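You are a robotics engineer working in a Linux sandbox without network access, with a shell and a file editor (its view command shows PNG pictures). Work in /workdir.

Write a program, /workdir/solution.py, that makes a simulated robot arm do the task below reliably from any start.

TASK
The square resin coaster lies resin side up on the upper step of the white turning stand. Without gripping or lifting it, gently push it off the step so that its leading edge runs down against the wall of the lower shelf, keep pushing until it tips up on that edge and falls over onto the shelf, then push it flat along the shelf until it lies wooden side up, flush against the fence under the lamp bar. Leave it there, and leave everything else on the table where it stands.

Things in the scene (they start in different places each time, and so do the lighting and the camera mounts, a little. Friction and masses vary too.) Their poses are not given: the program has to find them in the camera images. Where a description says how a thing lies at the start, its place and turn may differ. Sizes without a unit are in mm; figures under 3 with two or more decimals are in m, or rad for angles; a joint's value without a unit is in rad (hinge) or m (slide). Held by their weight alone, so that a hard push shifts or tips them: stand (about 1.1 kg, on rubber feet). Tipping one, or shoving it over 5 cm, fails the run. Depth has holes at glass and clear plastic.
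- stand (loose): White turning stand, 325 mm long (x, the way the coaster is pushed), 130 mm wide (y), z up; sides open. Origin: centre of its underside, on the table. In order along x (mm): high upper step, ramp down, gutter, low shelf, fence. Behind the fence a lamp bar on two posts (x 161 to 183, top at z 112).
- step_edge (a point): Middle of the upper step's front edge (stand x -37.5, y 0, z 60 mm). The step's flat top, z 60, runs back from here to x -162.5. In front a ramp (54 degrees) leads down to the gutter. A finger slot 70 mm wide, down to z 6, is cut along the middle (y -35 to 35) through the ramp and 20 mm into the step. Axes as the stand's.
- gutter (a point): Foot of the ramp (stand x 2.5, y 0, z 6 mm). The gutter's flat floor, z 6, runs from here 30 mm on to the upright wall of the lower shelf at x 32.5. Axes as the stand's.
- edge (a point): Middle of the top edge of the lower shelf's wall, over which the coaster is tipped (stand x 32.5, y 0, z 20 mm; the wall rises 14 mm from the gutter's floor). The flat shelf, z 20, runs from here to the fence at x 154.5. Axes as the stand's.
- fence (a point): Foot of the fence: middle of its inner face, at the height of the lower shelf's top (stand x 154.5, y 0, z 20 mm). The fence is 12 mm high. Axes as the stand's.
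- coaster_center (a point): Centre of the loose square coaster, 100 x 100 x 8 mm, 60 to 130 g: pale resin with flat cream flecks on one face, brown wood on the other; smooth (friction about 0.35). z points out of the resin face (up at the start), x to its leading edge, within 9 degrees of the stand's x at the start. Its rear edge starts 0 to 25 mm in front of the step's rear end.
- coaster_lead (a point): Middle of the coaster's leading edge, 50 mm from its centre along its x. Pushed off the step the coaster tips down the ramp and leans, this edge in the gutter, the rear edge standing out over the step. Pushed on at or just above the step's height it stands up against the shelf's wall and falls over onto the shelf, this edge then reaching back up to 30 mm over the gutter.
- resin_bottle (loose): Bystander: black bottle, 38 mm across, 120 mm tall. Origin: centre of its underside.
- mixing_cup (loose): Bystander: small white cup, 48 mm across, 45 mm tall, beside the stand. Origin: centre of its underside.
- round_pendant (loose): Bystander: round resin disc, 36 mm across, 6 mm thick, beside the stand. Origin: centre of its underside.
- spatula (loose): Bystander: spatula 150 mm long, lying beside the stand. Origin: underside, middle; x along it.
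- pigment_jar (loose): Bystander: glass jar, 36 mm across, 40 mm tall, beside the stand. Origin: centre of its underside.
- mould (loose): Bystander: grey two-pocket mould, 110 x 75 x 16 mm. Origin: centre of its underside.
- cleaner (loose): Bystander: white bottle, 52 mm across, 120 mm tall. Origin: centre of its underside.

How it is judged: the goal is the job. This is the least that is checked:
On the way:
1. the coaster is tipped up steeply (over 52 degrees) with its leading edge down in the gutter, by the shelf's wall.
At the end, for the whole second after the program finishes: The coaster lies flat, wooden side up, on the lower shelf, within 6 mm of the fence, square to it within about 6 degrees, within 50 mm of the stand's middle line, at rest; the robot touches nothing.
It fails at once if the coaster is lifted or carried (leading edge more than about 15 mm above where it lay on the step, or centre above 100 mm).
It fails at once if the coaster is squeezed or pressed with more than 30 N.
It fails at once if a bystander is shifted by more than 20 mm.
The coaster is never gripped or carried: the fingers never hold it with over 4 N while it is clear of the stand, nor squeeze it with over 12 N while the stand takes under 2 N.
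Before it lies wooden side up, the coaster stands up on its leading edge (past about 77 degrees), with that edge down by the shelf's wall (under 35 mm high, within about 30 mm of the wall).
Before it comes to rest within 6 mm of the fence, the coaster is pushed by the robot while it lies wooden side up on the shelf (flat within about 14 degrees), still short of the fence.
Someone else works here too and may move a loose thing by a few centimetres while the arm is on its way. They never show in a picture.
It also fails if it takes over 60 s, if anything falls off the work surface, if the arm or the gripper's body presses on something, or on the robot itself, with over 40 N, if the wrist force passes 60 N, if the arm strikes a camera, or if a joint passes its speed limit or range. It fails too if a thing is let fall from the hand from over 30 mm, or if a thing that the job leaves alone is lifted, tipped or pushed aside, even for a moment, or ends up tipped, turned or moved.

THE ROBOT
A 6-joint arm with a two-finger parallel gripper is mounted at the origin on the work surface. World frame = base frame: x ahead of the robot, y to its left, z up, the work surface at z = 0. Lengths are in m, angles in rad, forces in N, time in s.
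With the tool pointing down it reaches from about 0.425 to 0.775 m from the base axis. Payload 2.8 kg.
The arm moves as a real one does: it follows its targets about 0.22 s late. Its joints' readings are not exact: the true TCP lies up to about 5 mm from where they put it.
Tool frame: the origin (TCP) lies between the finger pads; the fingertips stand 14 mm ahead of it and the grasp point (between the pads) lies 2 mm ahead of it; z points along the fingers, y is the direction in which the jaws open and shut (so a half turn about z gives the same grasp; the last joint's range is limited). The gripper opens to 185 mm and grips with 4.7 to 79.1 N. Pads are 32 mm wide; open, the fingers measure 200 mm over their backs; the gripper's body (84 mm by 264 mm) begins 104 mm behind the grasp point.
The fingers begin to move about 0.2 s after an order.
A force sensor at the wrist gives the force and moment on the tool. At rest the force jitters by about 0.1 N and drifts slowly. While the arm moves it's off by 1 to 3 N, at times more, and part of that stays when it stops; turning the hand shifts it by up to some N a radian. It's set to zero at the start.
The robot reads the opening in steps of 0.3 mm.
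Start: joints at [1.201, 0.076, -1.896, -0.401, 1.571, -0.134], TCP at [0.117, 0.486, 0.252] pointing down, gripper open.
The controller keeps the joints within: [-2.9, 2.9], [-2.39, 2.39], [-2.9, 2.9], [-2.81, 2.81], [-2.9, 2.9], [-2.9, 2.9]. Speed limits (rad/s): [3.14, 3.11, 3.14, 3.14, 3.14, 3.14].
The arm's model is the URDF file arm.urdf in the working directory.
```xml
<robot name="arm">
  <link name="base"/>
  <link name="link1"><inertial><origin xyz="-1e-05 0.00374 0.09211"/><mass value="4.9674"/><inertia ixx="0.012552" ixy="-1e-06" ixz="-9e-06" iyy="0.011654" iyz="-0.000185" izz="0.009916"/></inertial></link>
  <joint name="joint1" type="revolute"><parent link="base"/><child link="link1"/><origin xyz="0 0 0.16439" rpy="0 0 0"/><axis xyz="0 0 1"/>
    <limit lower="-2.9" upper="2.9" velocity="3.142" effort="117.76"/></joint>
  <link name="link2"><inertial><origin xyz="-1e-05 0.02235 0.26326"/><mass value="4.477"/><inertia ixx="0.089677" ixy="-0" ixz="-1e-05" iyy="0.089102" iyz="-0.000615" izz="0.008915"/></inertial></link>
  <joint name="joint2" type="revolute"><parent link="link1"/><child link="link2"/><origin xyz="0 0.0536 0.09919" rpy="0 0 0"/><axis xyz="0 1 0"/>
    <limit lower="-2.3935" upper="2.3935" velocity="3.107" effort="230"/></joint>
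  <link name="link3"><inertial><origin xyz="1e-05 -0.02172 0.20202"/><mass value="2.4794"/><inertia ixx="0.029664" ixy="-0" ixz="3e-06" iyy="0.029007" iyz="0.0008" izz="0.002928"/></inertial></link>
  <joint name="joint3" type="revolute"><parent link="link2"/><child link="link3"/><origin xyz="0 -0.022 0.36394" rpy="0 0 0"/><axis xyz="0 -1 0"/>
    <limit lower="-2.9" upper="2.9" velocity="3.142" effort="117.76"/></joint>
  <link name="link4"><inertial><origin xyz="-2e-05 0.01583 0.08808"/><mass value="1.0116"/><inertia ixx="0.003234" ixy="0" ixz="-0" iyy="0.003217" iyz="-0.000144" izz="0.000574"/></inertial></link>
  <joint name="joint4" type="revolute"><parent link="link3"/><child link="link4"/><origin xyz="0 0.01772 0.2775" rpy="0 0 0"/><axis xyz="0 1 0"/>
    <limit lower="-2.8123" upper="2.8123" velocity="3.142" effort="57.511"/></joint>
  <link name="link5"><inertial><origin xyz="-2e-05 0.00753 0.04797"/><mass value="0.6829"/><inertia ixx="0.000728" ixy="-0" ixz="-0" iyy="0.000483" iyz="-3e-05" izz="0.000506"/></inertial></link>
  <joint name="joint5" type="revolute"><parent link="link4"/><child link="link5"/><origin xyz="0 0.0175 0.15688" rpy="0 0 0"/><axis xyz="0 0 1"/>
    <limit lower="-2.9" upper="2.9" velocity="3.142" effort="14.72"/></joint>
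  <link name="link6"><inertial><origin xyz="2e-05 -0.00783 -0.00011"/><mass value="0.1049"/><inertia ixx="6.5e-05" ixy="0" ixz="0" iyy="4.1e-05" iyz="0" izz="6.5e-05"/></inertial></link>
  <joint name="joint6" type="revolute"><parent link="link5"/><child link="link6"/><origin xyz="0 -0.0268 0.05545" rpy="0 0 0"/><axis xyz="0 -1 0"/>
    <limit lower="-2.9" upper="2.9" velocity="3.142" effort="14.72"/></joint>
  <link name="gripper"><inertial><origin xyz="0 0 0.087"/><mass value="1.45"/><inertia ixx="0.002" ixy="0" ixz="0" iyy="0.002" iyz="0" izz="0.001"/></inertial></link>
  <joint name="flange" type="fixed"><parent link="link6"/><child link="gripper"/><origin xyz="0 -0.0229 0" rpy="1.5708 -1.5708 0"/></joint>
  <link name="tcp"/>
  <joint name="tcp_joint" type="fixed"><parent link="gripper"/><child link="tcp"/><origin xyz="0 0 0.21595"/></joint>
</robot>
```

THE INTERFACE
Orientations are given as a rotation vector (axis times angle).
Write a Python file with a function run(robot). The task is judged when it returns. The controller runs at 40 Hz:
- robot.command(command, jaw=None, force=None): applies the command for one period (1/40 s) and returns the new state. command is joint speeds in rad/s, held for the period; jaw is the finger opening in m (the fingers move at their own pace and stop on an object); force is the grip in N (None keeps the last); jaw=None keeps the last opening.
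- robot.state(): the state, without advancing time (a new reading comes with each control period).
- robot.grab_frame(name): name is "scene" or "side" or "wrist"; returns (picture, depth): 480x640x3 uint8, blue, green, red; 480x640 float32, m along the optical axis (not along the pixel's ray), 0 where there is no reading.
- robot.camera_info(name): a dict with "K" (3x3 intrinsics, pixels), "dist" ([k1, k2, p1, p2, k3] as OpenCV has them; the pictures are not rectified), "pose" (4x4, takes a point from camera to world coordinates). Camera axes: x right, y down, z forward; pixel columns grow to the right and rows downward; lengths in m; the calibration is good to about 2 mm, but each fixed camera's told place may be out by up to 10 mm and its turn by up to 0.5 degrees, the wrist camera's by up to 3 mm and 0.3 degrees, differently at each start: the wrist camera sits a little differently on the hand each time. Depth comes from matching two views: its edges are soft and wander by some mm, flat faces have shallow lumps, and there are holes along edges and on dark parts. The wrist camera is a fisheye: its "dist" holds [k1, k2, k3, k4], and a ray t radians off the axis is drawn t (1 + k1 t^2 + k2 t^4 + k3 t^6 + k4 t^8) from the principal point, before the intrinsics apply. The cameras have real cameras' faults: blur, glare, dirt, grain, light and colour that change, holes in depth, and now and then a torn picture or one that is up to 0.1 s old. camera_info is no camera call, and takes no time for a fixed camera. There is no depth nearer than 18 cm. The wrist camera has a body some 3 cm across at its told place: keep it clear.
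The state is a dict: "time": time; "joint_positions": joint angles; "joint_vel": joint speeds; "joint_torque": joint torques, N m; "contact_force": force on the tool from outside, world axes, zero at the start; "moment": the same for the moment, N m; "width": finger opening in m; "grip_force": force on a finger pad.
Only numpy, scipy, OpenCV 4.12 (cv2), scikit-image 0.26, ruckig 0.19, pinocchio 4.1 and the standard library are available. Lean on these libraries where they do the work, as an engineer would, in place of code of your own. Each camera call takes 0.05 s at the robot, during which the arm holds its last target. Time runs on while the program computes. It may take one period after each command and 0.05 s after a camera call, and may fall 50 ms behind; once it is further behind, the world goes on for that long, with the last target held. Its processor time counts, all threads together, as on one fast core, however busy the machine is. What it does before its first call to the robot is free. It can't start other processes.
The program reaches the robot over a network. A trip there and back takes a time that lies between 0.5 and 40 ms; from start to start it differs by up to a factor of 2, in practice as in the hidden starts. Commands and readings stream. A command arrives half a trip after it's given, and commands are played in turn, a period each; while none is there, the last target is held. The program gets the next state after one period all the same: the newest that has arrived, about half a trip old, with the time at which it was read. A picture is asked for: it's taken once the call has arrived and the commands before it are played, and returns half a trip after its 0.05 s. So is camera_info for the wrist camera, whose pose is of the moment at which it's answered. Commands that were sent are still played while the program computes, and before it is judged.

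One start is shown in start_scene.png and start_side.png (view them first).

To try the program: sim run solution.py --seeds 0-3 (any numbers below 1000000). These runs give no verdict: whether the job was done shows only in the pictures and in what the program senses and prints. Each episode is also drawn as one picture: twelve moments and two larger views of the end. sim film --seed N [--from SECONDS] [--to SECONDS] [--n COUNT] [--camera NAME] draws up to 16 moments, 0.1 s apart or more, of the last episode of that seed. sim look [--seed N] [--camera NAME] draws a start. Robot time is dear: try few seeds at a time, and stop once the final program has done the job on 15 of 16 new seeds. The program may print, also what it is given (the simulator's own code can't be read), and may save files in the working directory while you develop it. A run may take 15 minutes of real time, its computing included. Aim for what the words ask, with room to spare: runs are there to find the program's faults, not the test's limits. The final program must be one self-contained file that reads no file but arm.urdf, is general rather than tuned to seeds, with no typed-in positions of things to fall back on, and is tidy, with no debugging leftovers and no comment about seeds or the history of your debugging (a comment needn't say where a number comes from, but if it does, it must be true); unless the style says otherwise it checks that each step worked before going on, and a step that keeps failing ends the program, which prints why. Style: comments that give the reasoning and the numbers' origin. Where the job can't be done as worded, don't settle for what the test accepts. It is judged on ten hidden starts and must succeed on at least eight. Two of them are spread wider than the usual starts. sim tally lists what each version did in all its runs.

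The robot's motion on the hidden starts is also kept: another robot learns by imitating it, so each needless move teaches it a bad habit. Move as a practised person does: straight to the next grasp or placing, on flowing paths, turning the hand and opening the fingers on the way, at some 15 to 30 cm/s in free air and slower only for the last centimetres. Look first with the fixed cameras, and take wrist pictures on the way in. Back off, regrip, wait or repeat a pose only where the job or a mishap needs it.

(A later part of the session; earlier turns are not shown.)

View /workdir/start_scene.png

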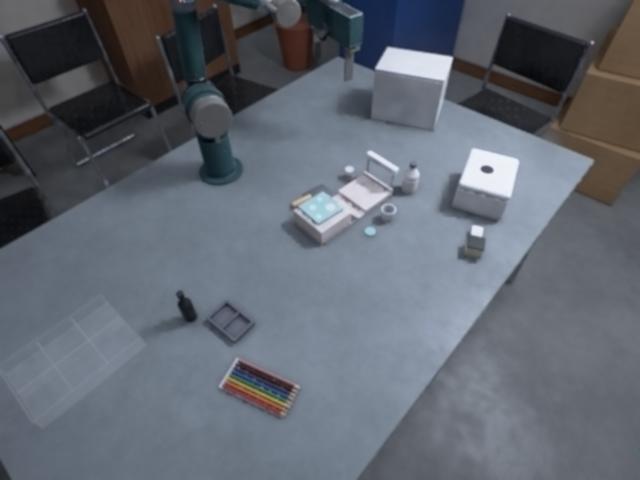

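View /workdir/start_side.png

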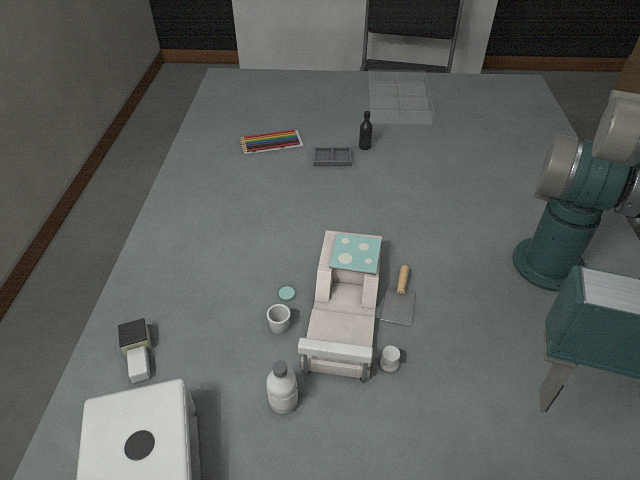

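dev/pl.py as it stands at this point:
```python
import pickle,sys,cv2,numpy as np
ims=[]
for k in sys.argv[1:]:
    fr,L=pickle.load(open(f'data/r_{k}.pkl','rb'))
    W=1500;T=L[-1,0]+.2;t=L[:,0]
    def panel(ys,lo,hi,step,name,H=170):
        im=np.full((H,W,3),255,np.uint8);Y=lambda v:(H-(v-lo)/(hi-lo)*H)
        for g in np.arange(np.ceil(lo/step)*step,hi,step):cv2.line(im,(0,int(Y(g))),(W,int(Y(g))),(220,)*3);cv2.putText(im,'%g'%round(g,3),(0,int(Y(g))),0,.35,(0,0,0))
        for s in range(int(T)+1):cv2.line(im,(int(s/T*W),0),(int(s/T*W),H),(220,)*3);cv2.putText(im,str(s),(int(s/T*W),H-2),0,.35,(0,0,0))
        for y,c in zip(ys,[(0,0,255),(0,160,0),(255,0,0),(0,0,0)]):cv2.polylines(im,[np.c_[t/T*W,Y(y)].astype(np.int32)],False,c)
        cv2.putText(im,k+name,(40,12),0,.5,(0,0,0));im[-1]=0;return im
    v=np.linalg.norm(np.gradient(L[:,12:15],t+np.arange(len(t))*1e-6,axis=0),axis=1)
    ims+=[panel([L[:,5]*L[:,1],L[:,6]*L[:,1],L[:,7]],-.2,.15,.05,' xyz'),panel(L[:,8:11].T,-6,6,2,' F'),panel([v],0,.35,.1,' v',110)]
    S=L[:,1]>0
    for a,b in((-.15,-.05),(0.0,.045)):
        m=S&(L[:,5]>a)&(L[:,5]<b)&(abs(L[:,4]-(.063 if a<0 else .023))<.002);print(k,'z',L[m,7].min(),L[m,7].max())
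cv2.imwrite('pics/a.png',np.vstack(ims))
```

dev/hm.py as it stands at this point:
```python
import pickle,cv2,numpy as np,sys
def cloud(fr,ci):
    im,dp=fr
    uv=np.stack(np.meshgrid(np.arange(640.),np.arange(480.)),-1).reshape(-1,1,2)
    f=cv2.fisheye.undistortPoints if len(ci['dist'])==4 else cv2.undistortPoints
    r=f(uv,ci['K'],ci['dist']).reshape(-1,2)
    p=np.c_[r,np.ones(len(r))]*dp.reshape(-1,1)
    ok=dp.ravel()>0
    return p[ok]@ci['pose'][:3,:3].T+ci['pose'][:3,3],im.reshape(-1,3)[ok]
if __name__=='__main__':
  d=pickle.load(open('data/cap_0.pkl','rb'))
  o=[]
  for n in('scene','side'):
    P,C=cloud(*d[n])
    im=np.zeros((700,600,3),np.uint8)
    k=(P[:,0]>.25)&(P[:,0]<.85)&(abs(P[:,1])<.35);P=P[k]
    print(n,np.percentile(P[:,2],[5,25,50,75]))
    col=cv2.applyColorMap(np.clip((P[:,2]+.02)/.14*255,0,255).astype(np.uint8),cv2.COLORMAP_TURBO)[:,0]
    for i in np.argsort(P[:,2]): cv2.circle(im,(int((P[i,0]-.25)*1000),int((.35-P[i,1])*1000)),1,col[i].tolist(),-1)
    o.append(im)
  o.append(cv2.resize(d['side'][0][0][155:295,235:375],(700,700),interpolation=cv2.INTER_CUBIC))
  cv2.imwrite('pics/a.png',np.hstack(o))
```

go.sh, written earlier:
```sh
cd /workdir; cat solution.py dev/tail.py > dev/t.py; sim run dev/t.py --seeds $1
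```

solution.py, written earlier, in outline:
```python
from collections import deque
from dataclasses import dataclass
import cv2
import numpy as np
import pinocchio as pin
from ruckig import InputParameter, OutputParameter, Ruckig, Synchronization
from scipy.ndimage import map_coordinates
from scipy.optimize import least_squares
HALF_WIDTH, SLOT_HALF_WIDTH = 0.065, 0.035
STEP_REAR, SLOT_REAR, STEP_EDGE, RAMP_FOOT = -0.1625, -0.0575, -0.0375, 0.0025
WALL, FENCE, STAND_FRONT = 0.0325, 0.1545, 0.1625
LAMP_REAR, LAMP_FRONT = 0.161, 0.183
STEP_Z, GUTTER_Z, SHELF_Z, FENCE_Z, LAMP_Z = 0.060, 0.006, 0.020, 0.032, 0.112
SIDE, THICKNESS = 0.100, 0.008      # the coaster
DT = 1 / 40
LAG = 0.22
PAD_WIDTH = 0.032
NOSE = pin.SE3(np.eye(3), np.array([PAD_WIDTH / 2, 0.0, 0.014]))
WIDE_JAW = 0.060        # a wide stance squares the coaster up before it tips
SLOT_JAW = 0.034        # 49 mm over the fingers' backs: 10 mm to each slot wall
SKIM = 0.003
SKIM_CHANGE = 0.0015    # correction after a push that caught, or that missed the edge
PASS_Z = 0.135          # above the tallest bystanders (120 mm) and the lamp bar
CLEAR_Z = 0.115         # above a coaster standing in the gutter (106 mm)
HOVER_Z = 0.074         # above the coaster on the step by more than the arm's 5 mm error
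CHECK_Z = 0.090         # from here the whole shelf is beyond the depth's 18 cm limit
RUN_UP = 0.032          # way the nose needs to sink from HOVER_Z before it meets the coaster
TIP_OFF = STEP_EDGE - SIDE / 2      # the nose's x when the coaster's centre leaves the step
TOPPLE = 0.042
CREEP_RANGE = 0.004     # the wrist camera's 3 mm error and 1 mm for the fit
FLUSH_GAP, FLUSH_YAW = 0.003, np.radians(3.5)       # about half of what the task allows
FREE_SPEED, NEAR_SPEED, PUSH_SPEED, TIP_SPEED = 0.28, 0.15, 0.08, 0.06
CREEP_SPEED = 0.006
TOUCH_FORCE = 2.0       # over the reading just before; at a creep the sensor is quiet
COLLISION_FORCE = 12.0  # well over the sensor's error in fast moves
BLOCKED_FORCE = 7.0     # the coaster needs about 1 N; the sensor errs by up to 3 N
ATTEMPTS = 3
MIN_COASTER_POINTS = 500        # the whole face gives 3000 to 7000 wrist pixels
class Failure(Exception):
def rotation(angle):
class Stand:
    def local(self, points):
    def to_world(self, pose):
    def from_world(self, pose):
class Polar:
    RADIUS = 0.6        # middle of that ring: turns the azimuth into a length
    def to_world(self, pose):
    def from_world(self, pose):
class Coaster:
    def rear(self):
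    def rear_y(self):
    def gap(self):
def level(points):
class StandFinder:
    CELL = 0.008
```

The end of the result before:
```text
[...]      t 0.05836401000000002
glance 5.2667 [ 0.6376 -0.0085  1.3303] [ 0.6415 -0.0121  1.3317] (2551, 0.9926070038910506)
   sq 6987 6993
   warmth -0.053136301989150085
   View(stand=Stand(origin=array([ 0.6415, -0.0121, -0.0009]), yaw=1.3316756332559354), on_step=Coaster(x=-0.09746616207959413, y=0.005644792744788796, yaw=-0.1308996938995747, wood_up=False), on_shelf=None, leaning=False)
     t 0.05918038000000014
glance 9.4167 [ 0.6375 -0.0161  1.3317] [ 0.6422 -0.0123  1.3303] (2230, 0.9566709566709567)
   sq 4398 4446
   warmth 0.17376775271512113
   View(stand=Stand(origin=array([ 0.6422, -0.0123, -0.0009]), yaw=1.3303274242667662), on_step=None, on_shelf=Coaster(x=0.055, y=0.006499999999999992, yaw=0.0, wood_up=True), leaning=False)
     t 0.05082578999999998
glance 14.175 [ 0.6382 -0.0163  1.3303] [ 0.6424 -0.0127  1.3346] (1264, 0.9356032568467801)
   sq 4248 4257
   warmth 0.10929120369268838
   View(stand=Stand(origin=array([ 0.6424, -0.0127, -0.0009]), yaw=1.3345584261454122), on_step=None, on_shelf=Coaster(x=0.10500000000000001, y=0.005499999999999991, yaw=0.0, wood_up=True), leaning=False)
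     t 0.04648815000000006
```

```bash
cd /workdir; sh dev/go.sh 4-7 | cut -c1-260
```

```text
seed 4: ran (17.27 s, 0.38 s of it while the program computed)
  peaks (forces smoothed over 0.04 s; joint_speed as a share of its limit): {'wrist_N': 6.71, 'joint_speed': 0.15}
  printed:
    survey [0.644  0.068  1.3963] [0.6406 0.0673 1.3051] (1855, 0.9330985915492958)
    glance 3.8417 [0.6366 0.0713 1.3051] [0.6404 0.0711 1.3304] (2407, 0.9662786029706945)
       sq 3439 3447
       warmth -0.06459936757950002
       View(stand=Stand(origin=array([ 0.6404,  0.0711, -0.0037]), yaw=1.3303724748775108), on_step=Coaster(x=-0.09852560360628657, y=-0.0035291142551166083, yaw=-0.10471975511965978, wood_up=False), on_shelf=None, leaning=False)
    glance 4.975 [0.6364 0.0751 1.3304] [0.6402 0.0713 1.3338] (2563, 0.9872881355932204)
       sq 6209 6210
       warmth -0.07571023356823117
       View(stand=Stand(origin=array([ 0.6402,  0.0713, -0.0036]), yaw=1.3337714482798704), on_step=Coaster(x=-0.09842107514301891, y=-0.0025345923597483444, yaw=-0.10471975511965978, wood_up=False), on_shelf=None, leaning=False)
    The coaster did not go over; trying again.
    glance 7.5833 [0.6362 0.0753 1.3338] [0.64   0.0712 1.3314] (2966, 0.9870216306156406)
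       sq 6334 6344
       warmth -0.07763845350052247
       View(stand=Stand(origin=array([ 0.64  ,  0.0712, -0.0036]), yaw=1.3313559559117876), on_step=Coaster(x=-0.07300000000000001, y=0.0025000000000000022, yaw=0.0, wood_up=False), on_shelf=None, leaning=True)
    glance 11.5667 [0.644  0.0752 1.3314] [0.6415 0.0701 1.3321] (2141, 0.9545251894783772)
       sq 4253 4303
       warmth 0.2579461630556521
       View(stand=Stand(origin=array([ 0.6415,  0.0701, -0.0036]), yaw=1.33205575524205), on_step=None, on_shelf=Coaster(x=0.055, y=0.0005000000000000004, yaw=0.0, wood_up=True), leaning=False)
    felt True [ 0.0549 -0.0007  0.0253 -0.0003]
    glance 15.9167 [0.6375 0.0661 1.3321] [0.6416 0.0696 1.3347] (1218, 0.9405405405405406)
       sq 4262 4266
       warmth 0.28649233514609046
       View(stand=Stand(origin=array([ 0.6416,  0.0696, -0.0037]), yaw=1.3346899665618248), on_step=None, on_shelf=Coaster(x=0.10600000000000001, y=0.0015000000000000013, yaw=0.0, wood_up=True), leaning=False)
    Done: wooden side up, 0 mm from the fence.
    rec 48331
seed 5: ran (14.32 s, 0.31 s of it while the program computed)
  peaks (forces smoothed over 0.04 s; joint_speed as a share of its limit): {'wrist_N': 6.02, 'joint_speed': 0.16}
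  printed:
    survey [0.572  0.14   1.3963] [0.5733 0.1323 1.4289] (1732, 0.9120589784096893)
    glance 3.6 [0.5693 0.1363 1.4289] [0.5734 0.1383 1.4507] (2412, 0.9745454545454545)
       sq 3213 3234
       warmth -0.1081182647140094
       View(stand=Stand(origin=array([ 0.5734,  0.1383, -0.003 ]), yaw=1.4507015322620664), on_step=Coaster(x=-0.10967731747690657, y=-0.002833867754528749, yaw=-0.1308996938995747, wood_up=False), on_shelf=None, leaning=False)
    glance 4.725 [0.5694 0.1423 1.4507] [0.5731 0.1387 1.4516] (2355, 0.9911616161616161)
       sq 6300 6300
       warmth -0.10514675860817493
       View(stand=Stand(origin=array([ 0.5731,  0.1387, -0.0027]), yaw=1.4515790075865582), on_step=Coaster(x=-0.10967731747690657, y=-0.002833867754528749, yaw=-0.1308996938995747, wood_up=False), on_shelf=None, leaning=False)
    glance 8.8833 [0.5771 0.1427 1.4516] [0.5748 0.1373 1.4553] (2175, 0.9456521739130435)
       sq 4223 4277
       warmth 0.2647119183212765
       View(stand=Stand(origin=array([ 0.5748,  0.1373, -0.0028]), yaw=1.4552673475477114), on_step=None, on_shelf=Coaster(x=0.055, y=-0.0005000000000000004, yaw=0.0, wood_up=True), leaning=False)
    felt True [ 0.0531 -0.0007  0.0237 -0.0004]
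    glance 12.9083 [0.5788 0.1253 1.56  ] [0.5745 0.1375 1.4548] (1200, 0.9237875288683602)
       sq 4289 4303
       warmth 0.2776674390378462
       View(stand=Stand(origin=array([ 0.5745,  0.1375, -0.0029]), yaw=1.454751759574866), on_step=None, on_shelf=Coaster(x=0.10500000000000001, y=-0.0015000000000000013, yaw=0.0, wood_up=True), leaning=False)
    Done: wooden side up, 0 mm from the fence.
    rec 84545
seed 6: ran (14.72 s, 0.37 s of it while the program computed)
  peaks (forces smoothed over 0.04 s; joint_speed as a share of its limit): {'wrist_N': 5.51, 'joint_speed': 0.17}
  printed:
    survey [0.524  0.068  1.5708] [0.5239 0.0633 1.5012] (1658, 0.8795755968169762)
    glance 3.9083 [0.5199 0.0593 1.5012] [0.5213 0.0618 1.5066] (2416, 0.9656274980015987)
       sq 3688 3706
       warmth -0.06975492631230337
       View(stand=Stand(origin=array([0.5213, 0.0618, 0.0019]), yaw=1.5066109749849084), on_step=Coaster(x=-0.0898677896441472, y=0.0035489097931293984, yaw=-0.05235987755982989, wood_up=False), on_shelf=None, leaning=False)
    glance 5.0417 [0.5173 0.0658 1.5066] [0.5209 0.0622 1.5101] (2786, 0.9830628087508821)
       sq 6435 6438
       warmth -0.08069584736251403
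       View(stand=Stand(origin=array([0.5209, 0.0622, 0.002 ]), yaw=1.5100850813651416), on_step=Coaster(x=-0.0898677896441472, y=0.0035489097931293984, yaw=-0.05235987755982989, wood_up=False), on_shelf=None, leaning=False)
    glance 8.8917 [0.5249 0.0662 1.5101] [0.5229 0.0622 1.5075] (2228, 0.9533590072742832)
       sq 4364 4423
       warmth 0.27798374809547993
       View(stand=Stand(origin=array([0.5229, 0.0622, 0.0019]), yaw=1.507487231606958), on_step=None, on_shelf=Coaster(x=0.055, y=0.0025000000000000022, yaw=0.0, wood_up=True), leaning=False)
    felt True [ 0.0553 -0.0007  0.0236 -0.0003]
    glance 13.3167 [0.5189 0.0582 1.5075] [0.5227 0.0615 1.5096] (1239, 0.9191394658753709)
       sq 4295 4300
       warmth 0.31738937492075564
       View(stand=Stand(origin=array([0.5227, 0.0615, 0.0019]), yaw=1.5096229398829493), on_step=None, on_shelf=Coaster(x=0.10500000000000001, y=0.0005000000000000004, yaw=0.0, wood_up=True), leaning=False)
    Done: wooden side up, 0 mm from the fence.
    rec 83131
seed 7: ran (14.5 s, 0.38 s of it while the program computed)
  peaks (forces smoothed over 0.04 s; joint_speed as a share of its limit): {'wrist_N': 4.87, 'joint_speed': 0.18}
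  printed:
    survey [0.516  0.18   1.3963] [0.5186 0.1754 1.3903] (1921, 0.9226705091258406)
    glance 3.4333 [0.5146 0.1714 1.3903] [0.5146 0.173  1.4195] (2364, 0.967266775777414)
       sq 3367 3393
       warmth -0.1097324822491573
       View(stand=Stand(origin=array([ 0.5146,  0.173 , -0.0009]), yaw=1.4195412785341806), on_step=Coaster(x=-0.10469912141541148, y=0.009293828234547025, yaw=0.07853981633974483, wood_up=False), on_shelf=None, leaning=False)
    glance 4.5667 [0.5106 0.177  1.4195] [0.5139 0.1735 1.4226] (2446, 0.9890820865345734)
       sq 6458 6463
       warmth -0.10743348210983159
       View(stand=Stand(origin=array([ 0.5139,  0.1735, -0.0006]), yaw=1.4226089952790666), on_step=Coaster(x=-0.10469912141541148, y=0.009293828234547025, yaw=0.07853981633974483, wood_up=False), on_shelf=None, leaning=False)
    glance 8.625 [0.5179 0.1775 1.4226] [0.5162 0.1722 1.4155] (2196, 0.953125)
       sq 4330 4378
       warmth 0.23029367834851677
       View(stand=Stand(origin=array([ 0.5162,  0.1722, -0.0007]), yaw=1.4155382190964545), on_step=None, on_shelf=Coaster(x=0.055, y=0.005499999999999991, yaw=0.0, wood_up=True), leaning=False)
    felt True [ 0.0557 -0.0007  0.0237 -0.0001]
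    glance 13.1 [0.5122 0.1682 1.4155] [0.5167 0.172  1.4243] (1222, 0.9285714285714286)
       sq 4304 4311
       warmth 0.21975477429510848
       View(stand=Stand(origin=array([ 0.5167,  0.172 , -0.0008]), yaw=1.4243073991067041), on_step=None, on_shelf=Coaster(x=0.10500000000000001, y=0.005499999999999991, yaw=0.0, wood_up=True), leaning=False)
    Done: wooden side up, 0 mm from the fence.
    rec 57214
seed 4 drawn, picture: /workdir/pics/film_10_4.png
seed 5 drawn, picture: /workdir/pics/film_10_5.png
seed 6 drawn, picture: /workdir/pics/film_10_6.png
seed 7 drawn, picture: /workdir/pics/film_10_7.png
4 run
```

```bash
cd /workdir; python dev/pl.py 48331 84545; cat > dev/fing.py <<'E'
import pickle,sys;sys.path.insert(0,'.')
from solution import *
sys.path.insert(0,'dev');from hm import cloud
np.set_printoptions(precision=1,suppress=True,linewidth=200,legacy='1.25')
m=pin.buildModelFromUrdf('arm.urdf');d=m.createData()
M=None
fr=pickle.load(open('data/f1_0.pkl','rb'));f=[f for f in fr if f[0]=='wrist'][-1]
pin.framesForwardKinematics(m,d,f[1]['joint_positions']);M=np.linalg.inv(d.oMf[m.getFrameId('tcp')].homogeneous)@f[3]['pose'];ci=dict(f[3],pose=M)
rows=[]
for k,z0 in [('48331',-3.6),('84545',-2.8),('34322',-1),('50801',-.9),('57214',-.7),('83131',1.9)]:
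    fr,L=pickle.load(open(f'data/r_{k}.pkl','rb'))
    im=np.zeros((240,1500,3),np.uint8)
    w=[f for f in fr if f[0]=='wrist']
    for f in w[:1]+w[-1:]+w[1:2]:
        P,_=cloud(f[2],ci);P=P[(abs(P[:,0])<.04)&(abs(P[:,1])<.06)&(P[:,2]<.03)&(P[:,2]>-.03)]*1000
        print(k,z0,len(P),np.percentile(P[:,2],[50,75,90]),np.median(P[:,0]))
        if f is w[0]:
          for p in P:
            cv2.circle(im,(int(400+p[1]*8),int(120+p[2]*4)),1,(255,255,255));cv2.circle(im,(int(900+(p[1]>0)*350+p[0]*8),int(120+p[2]*4)),1,(0,255,255))
    im[120+56]=(0,0,200);rows.append(im)
cv2.imwrite('pics/b.png',np.vstack(rows))
fr,L=pickle.load(open('data/r_48331.pkl','rb'))
np.set_printoptions(precision=4);print(L[(L[:,0]>5.4)&(L[:,0]<6.3)][:,[0,2,4,5,7,8,10,14]])
E
python dev/fing.py
```

View /workdir/pics/a.png

View /workdir/pics/b.png

```text
48331 z 0.06293271011136474 0.06572963516366923
48331 z 0.024211294030642202 0.025555012628516897
84545 z 0.06237391114819345 0.06401270746148595
84545 z 0.02280414031465499 0.02407981820012077
48331 -3.6 222 [-9.   1.6 10.2] 14.887475224105073
48331 -3.6 167 [-6.5  3.4 10.4] 15.336695632800948
48331 -3.6 233 [-9.8  0.3  8.7] 15.053890055493007
84545 -2.8 224 [-7.4  2.3  6.9] 15.975890365323735
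84545 -2.8 143 [-6.9  4.2 10.1] 16.53430384596938
84545 -2.8 219 [-7.8  0.7  7.3] 16.355485695601928
34322 -1 216 [-7.9  1.1  6.1] 12.411324841468668
34322 -1 158 [-9.3 -0.7  5.8] 13.063372905456458
34322 -1 230 [-8.2  1.1  9.2] 12.186085665804237
50801 -0.9 218 [-7.8  1.5  7.1] 12.333051710451429
50801 -0.9 159 [-9.   0.2  6.1] 12.508581128965378
50801 -0.9 213 [-7.3  2.6  8.5] 11.87123081894309
57214 -0.7 202 [-10.1  -1.8   4.3] 14.018927059694438
57214 -0.7 165 [-8.1  0.7  6.7] 14.571197185322724
57214 -0.7 211 [-9.2 -0.2  6. ] 14.021228212088538
83131 1.9 180 [-11.2  -2.7   1.7] 14.313706488434928
83131 1.9 146 [-11.7  -3.1   2.7] 15.12061927444184
83131 1.9 887 [28.  28.5 29. ] 34.231652051778184
[[ 5.4083 -0.167   0.064  -0.1831  0.0743 -0.4283 -0.0979  0.0848]
 [ 5.4333 -0.165   0.0635 -0.1818  0.0732 -0.2082 -0.309   0.0836]
 [ 5.4583 -0.163   0.0632 -0.1802  0.0719 -0.8138 -0.2295  0.0823]
 [ 5.4833 -0.161   0.063  -0.1785  0.0707 -0.6162 -0.6007  0.0811]
 [ 5.5083 -0.159   0.063  -0.1766  0.0694  0.1784 -0.3043  0.0799]
 [ 5.5333 -0.157   0.063  -0.1747  0.0683  0.0092 -1.2507  0.0787]
 [ 5.5583 -0.155   0.063  -0.1726  0.0673  0.5027 -0.6527  0.0777]
 [ 5.5833 -0.153   0.063  -0.1706  0.0665  0.9624  0.1587  0.0769]
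 [ 5.6083 -0.151   0.063  -0.1685  0.0658  0.3243 -0.2938  0.0762]
 [ 5.6333 -0.149   0.063  -0.1664  0.0652  0.5686 -0.0094  0.0757]
 [ 5.6583 -0.147   0.063  -0.1642  0.0648  0.9748 -0.2181  0.0752]
 [ 5.6833 -0.145   0.063  -0.1621  0.0644  0.376   0.3703  0.0748]
 [ 5.7083 -0.143   0.063  -0.16    0.0641  0.0967  0.9087  0.0745]
 [ 5.7333 -0.141   0.063  -0.1579  0.0638 -0.115   0.5575  0.0742]
 [ 5.7583 -0.139   0.063  -0.1558  0.0635  0.1917  0.4705  0.0739]
 [ 5.7833 -0.137   0.063  -0.1538  0.0631 -0.0772  0.6716  0.0736]
 [ 5.8083 -0.135   0.063  -0.152   0.0629 -5.1711  4.9982  0.0734]
 [ 5.8333 -0.133   0.063  -0.1505  0.0629 -6.5261  6.3559  0.0734]
 [ 5.8583 -0.131   0.063  -0.1489  0.0629 -5.8212  4.3084  0.0734]
 [ 5.8833 -0.129   0.063  -0.1469  0.063  -3.2933  2.0133  0.0734]
 [ 5.9083 -0.1271  0.0631 -0.1449  0.063  -1.6875  0.7794  0.0734]
 [ 5.9333 -0.1253  0.0633 -0.1427  0.063  -1.1207 -0.047   0.0735]
 [ 5.9583 -0.1236  0.0637 -0.1405  0.0631 -0.4474 -0.5066  0.0735]
 [ 5.9833 -0.1223  0.0643 -0.1382  0.0632 -0.3735 -0.3991  0.0736]
 [ 6.0083 -0.1212  0.0652 -0.136   0.0633  0.0009 -0.5614  0.0738]
 [ 6.0333 -0.1205  0.0665 -0.1339  0.0636 -0.5368 -0.3077  0.074 ]
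 [ 6.0583 -0.1202  0.0681 -0.132   0.0637  0.6635 -0.781   0.0742]
 [ 6.0833 -0.1203  0.0698 -0.1301  0.0639  0.2124  0.2501  0.0744]
 [ 6.1083 -0.1207  0.0717 -0.1284  0.0641  0.4075 -0.1642  0.0745]
 [ 6.1333 -0.1215  0.0737 -0.1269  0.0641  0.7304 -0.424   0.0745]
 [ 6.1583 -0.1227  0.0757 -0.1256  0.0641  0.2583 -1.0798  0.0745]
 [ 6.1833 -0.1243  0.0778 -0.1246  0.0642  0.563  -0.7418  0.0746]
 [ 6.2083 -0.1262  0.0798 -0.1239  0.0646  1.2291 -1.2046  0.075 ]
 [ 6.2333 -0.1285  0.0818 -0.1234  0.0654  0.6419 -1.1161  0.0758]
 [ 6.2583 -0.1312  0.0838 -0.1232  0.0666  0.7422 -0.9051  0.077 ]
 [ 6.2833 -0.1342  0.0858 -0.1233  0.0682 -1.0149 -0.7543  0.0786]]
```

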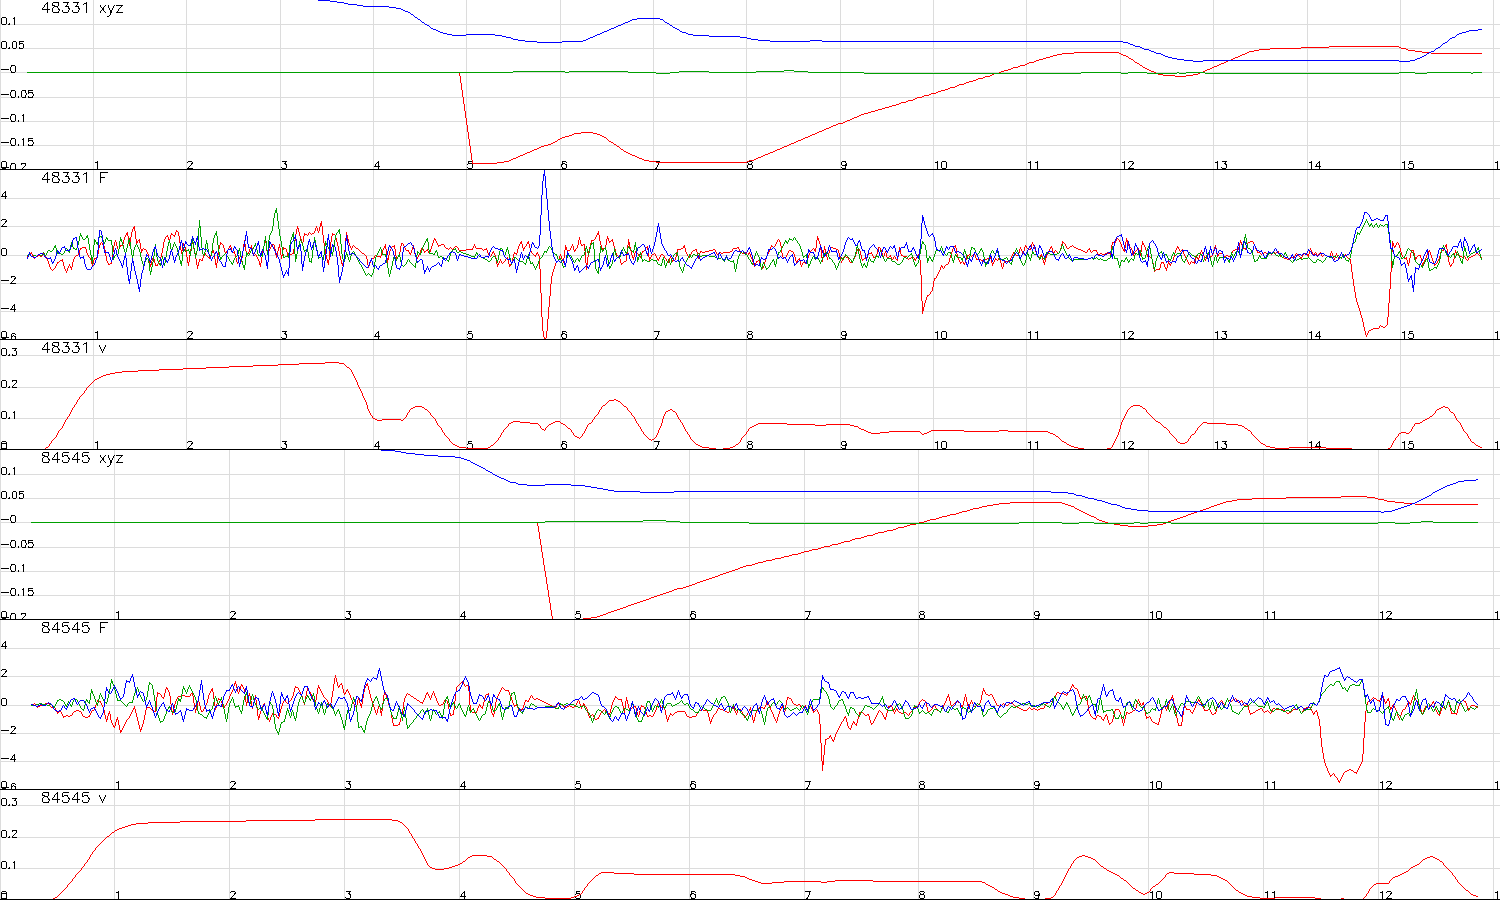

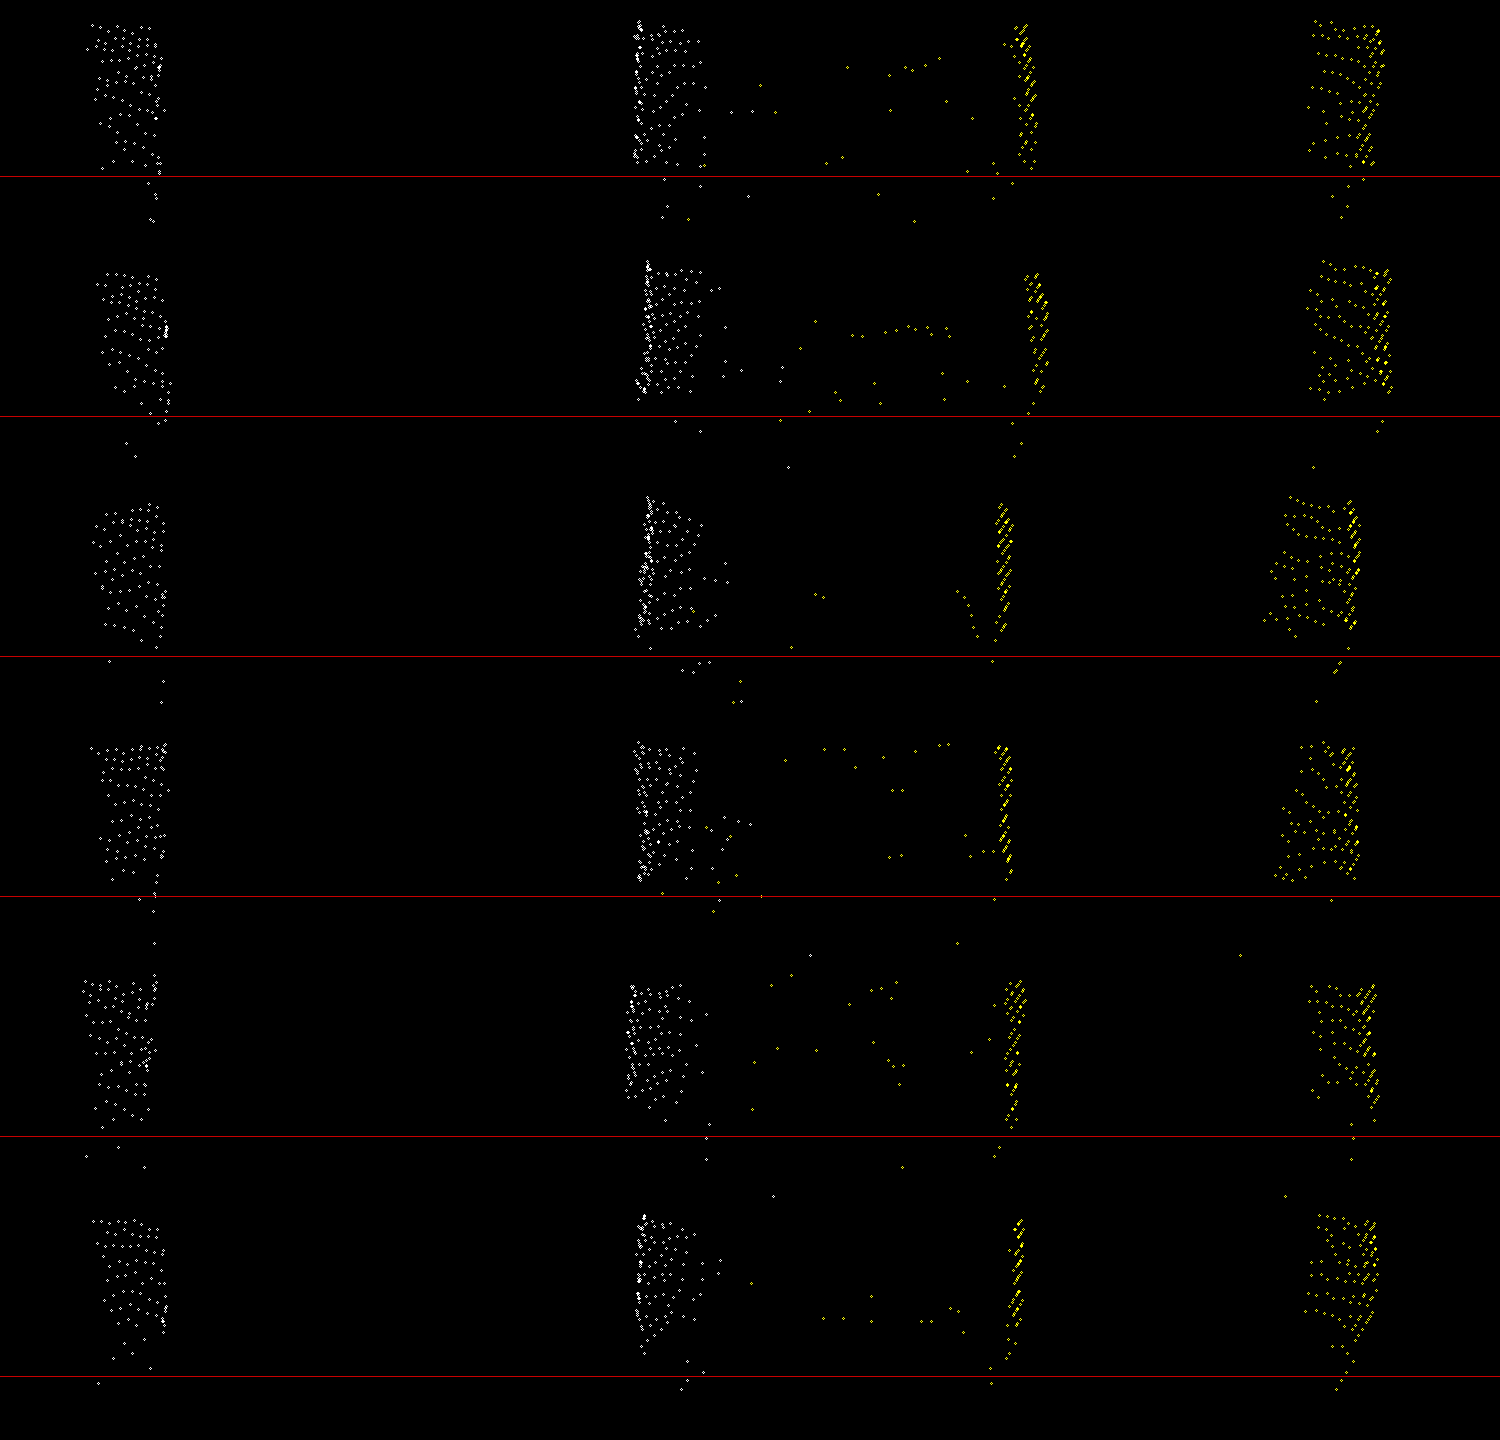

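```bash
cd /workdir; cat > dev/j.py <<'E'
import pickle,sys,cv2,numpy as np
from scipy.signal import lfilter
from scipy.optimize import least_squares
np.set_printoptions(precision=4,suppress=True,linewidth=200)
ims=[]
for k in sys.argv[1:]:
    fr,L=pickle.load(open(f'data/r_{k}.pkl','rb'));t=L[:,0];q=L[:,15:21];g=L[:,21:27]
    tt=np.arange(t[0],t[-1],.005);G=np.array([np.interp(tt,t,g[:,j]) for j in range(6)]).T
    def pred(p):
        a=np.exp(-.005/p[1]);F=lfilter([1-a],[1,-a],G-G[0],axis=0)+G[0]
        return np.array([np.interp(t-p[0],tt,F[:,j]) for j in range(6)]).T
    r=least_squares(lambda p:(pred(p)-q).ravel(),[.13,.09]);print(r.x);P=pred(r.x);e=q-P;v=np.gradient(P,t+np.arange(len(t))*1e-6,axis=0)
    col=[]
    for j in range(4):
        im=np.full((200,950,3),255,np.uint8);im[100]=200;im[50]=230;im[150]=230
        cv2.polylines(im,[np.c_[t*70,100-e[:,j]*25000].astype(np.int32)],False,(0,0,255));cv2.polylines(im,[np.c_[t*70,100-v[:,j]*300].astype(np.int32)],False,(255,0,0));im[-1]=0;col.append(im)
    ims.append(np.vstack(col));print(e[-60:-40].mean(0))
cv2.imwrite('pics/a.png',np.hstack(ims))
E
python dev/j.py 83131 57214; python dev/pl.py 83131 57214 >/dev/null; cp pics/a.png pics/b.png; python dev/j.py 83131 57214 > /dev/null
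```

View /workdir/pics/a.png

```text
[0.0919 0.1238]
[-0.0003 -0.0005  0.0009 -0.0003 -0.0006  0.0002]
[0.0945 0.1213]
[-0.0002 -0.0005  0.001  -0.0002 -0.0004  0.0002]
```

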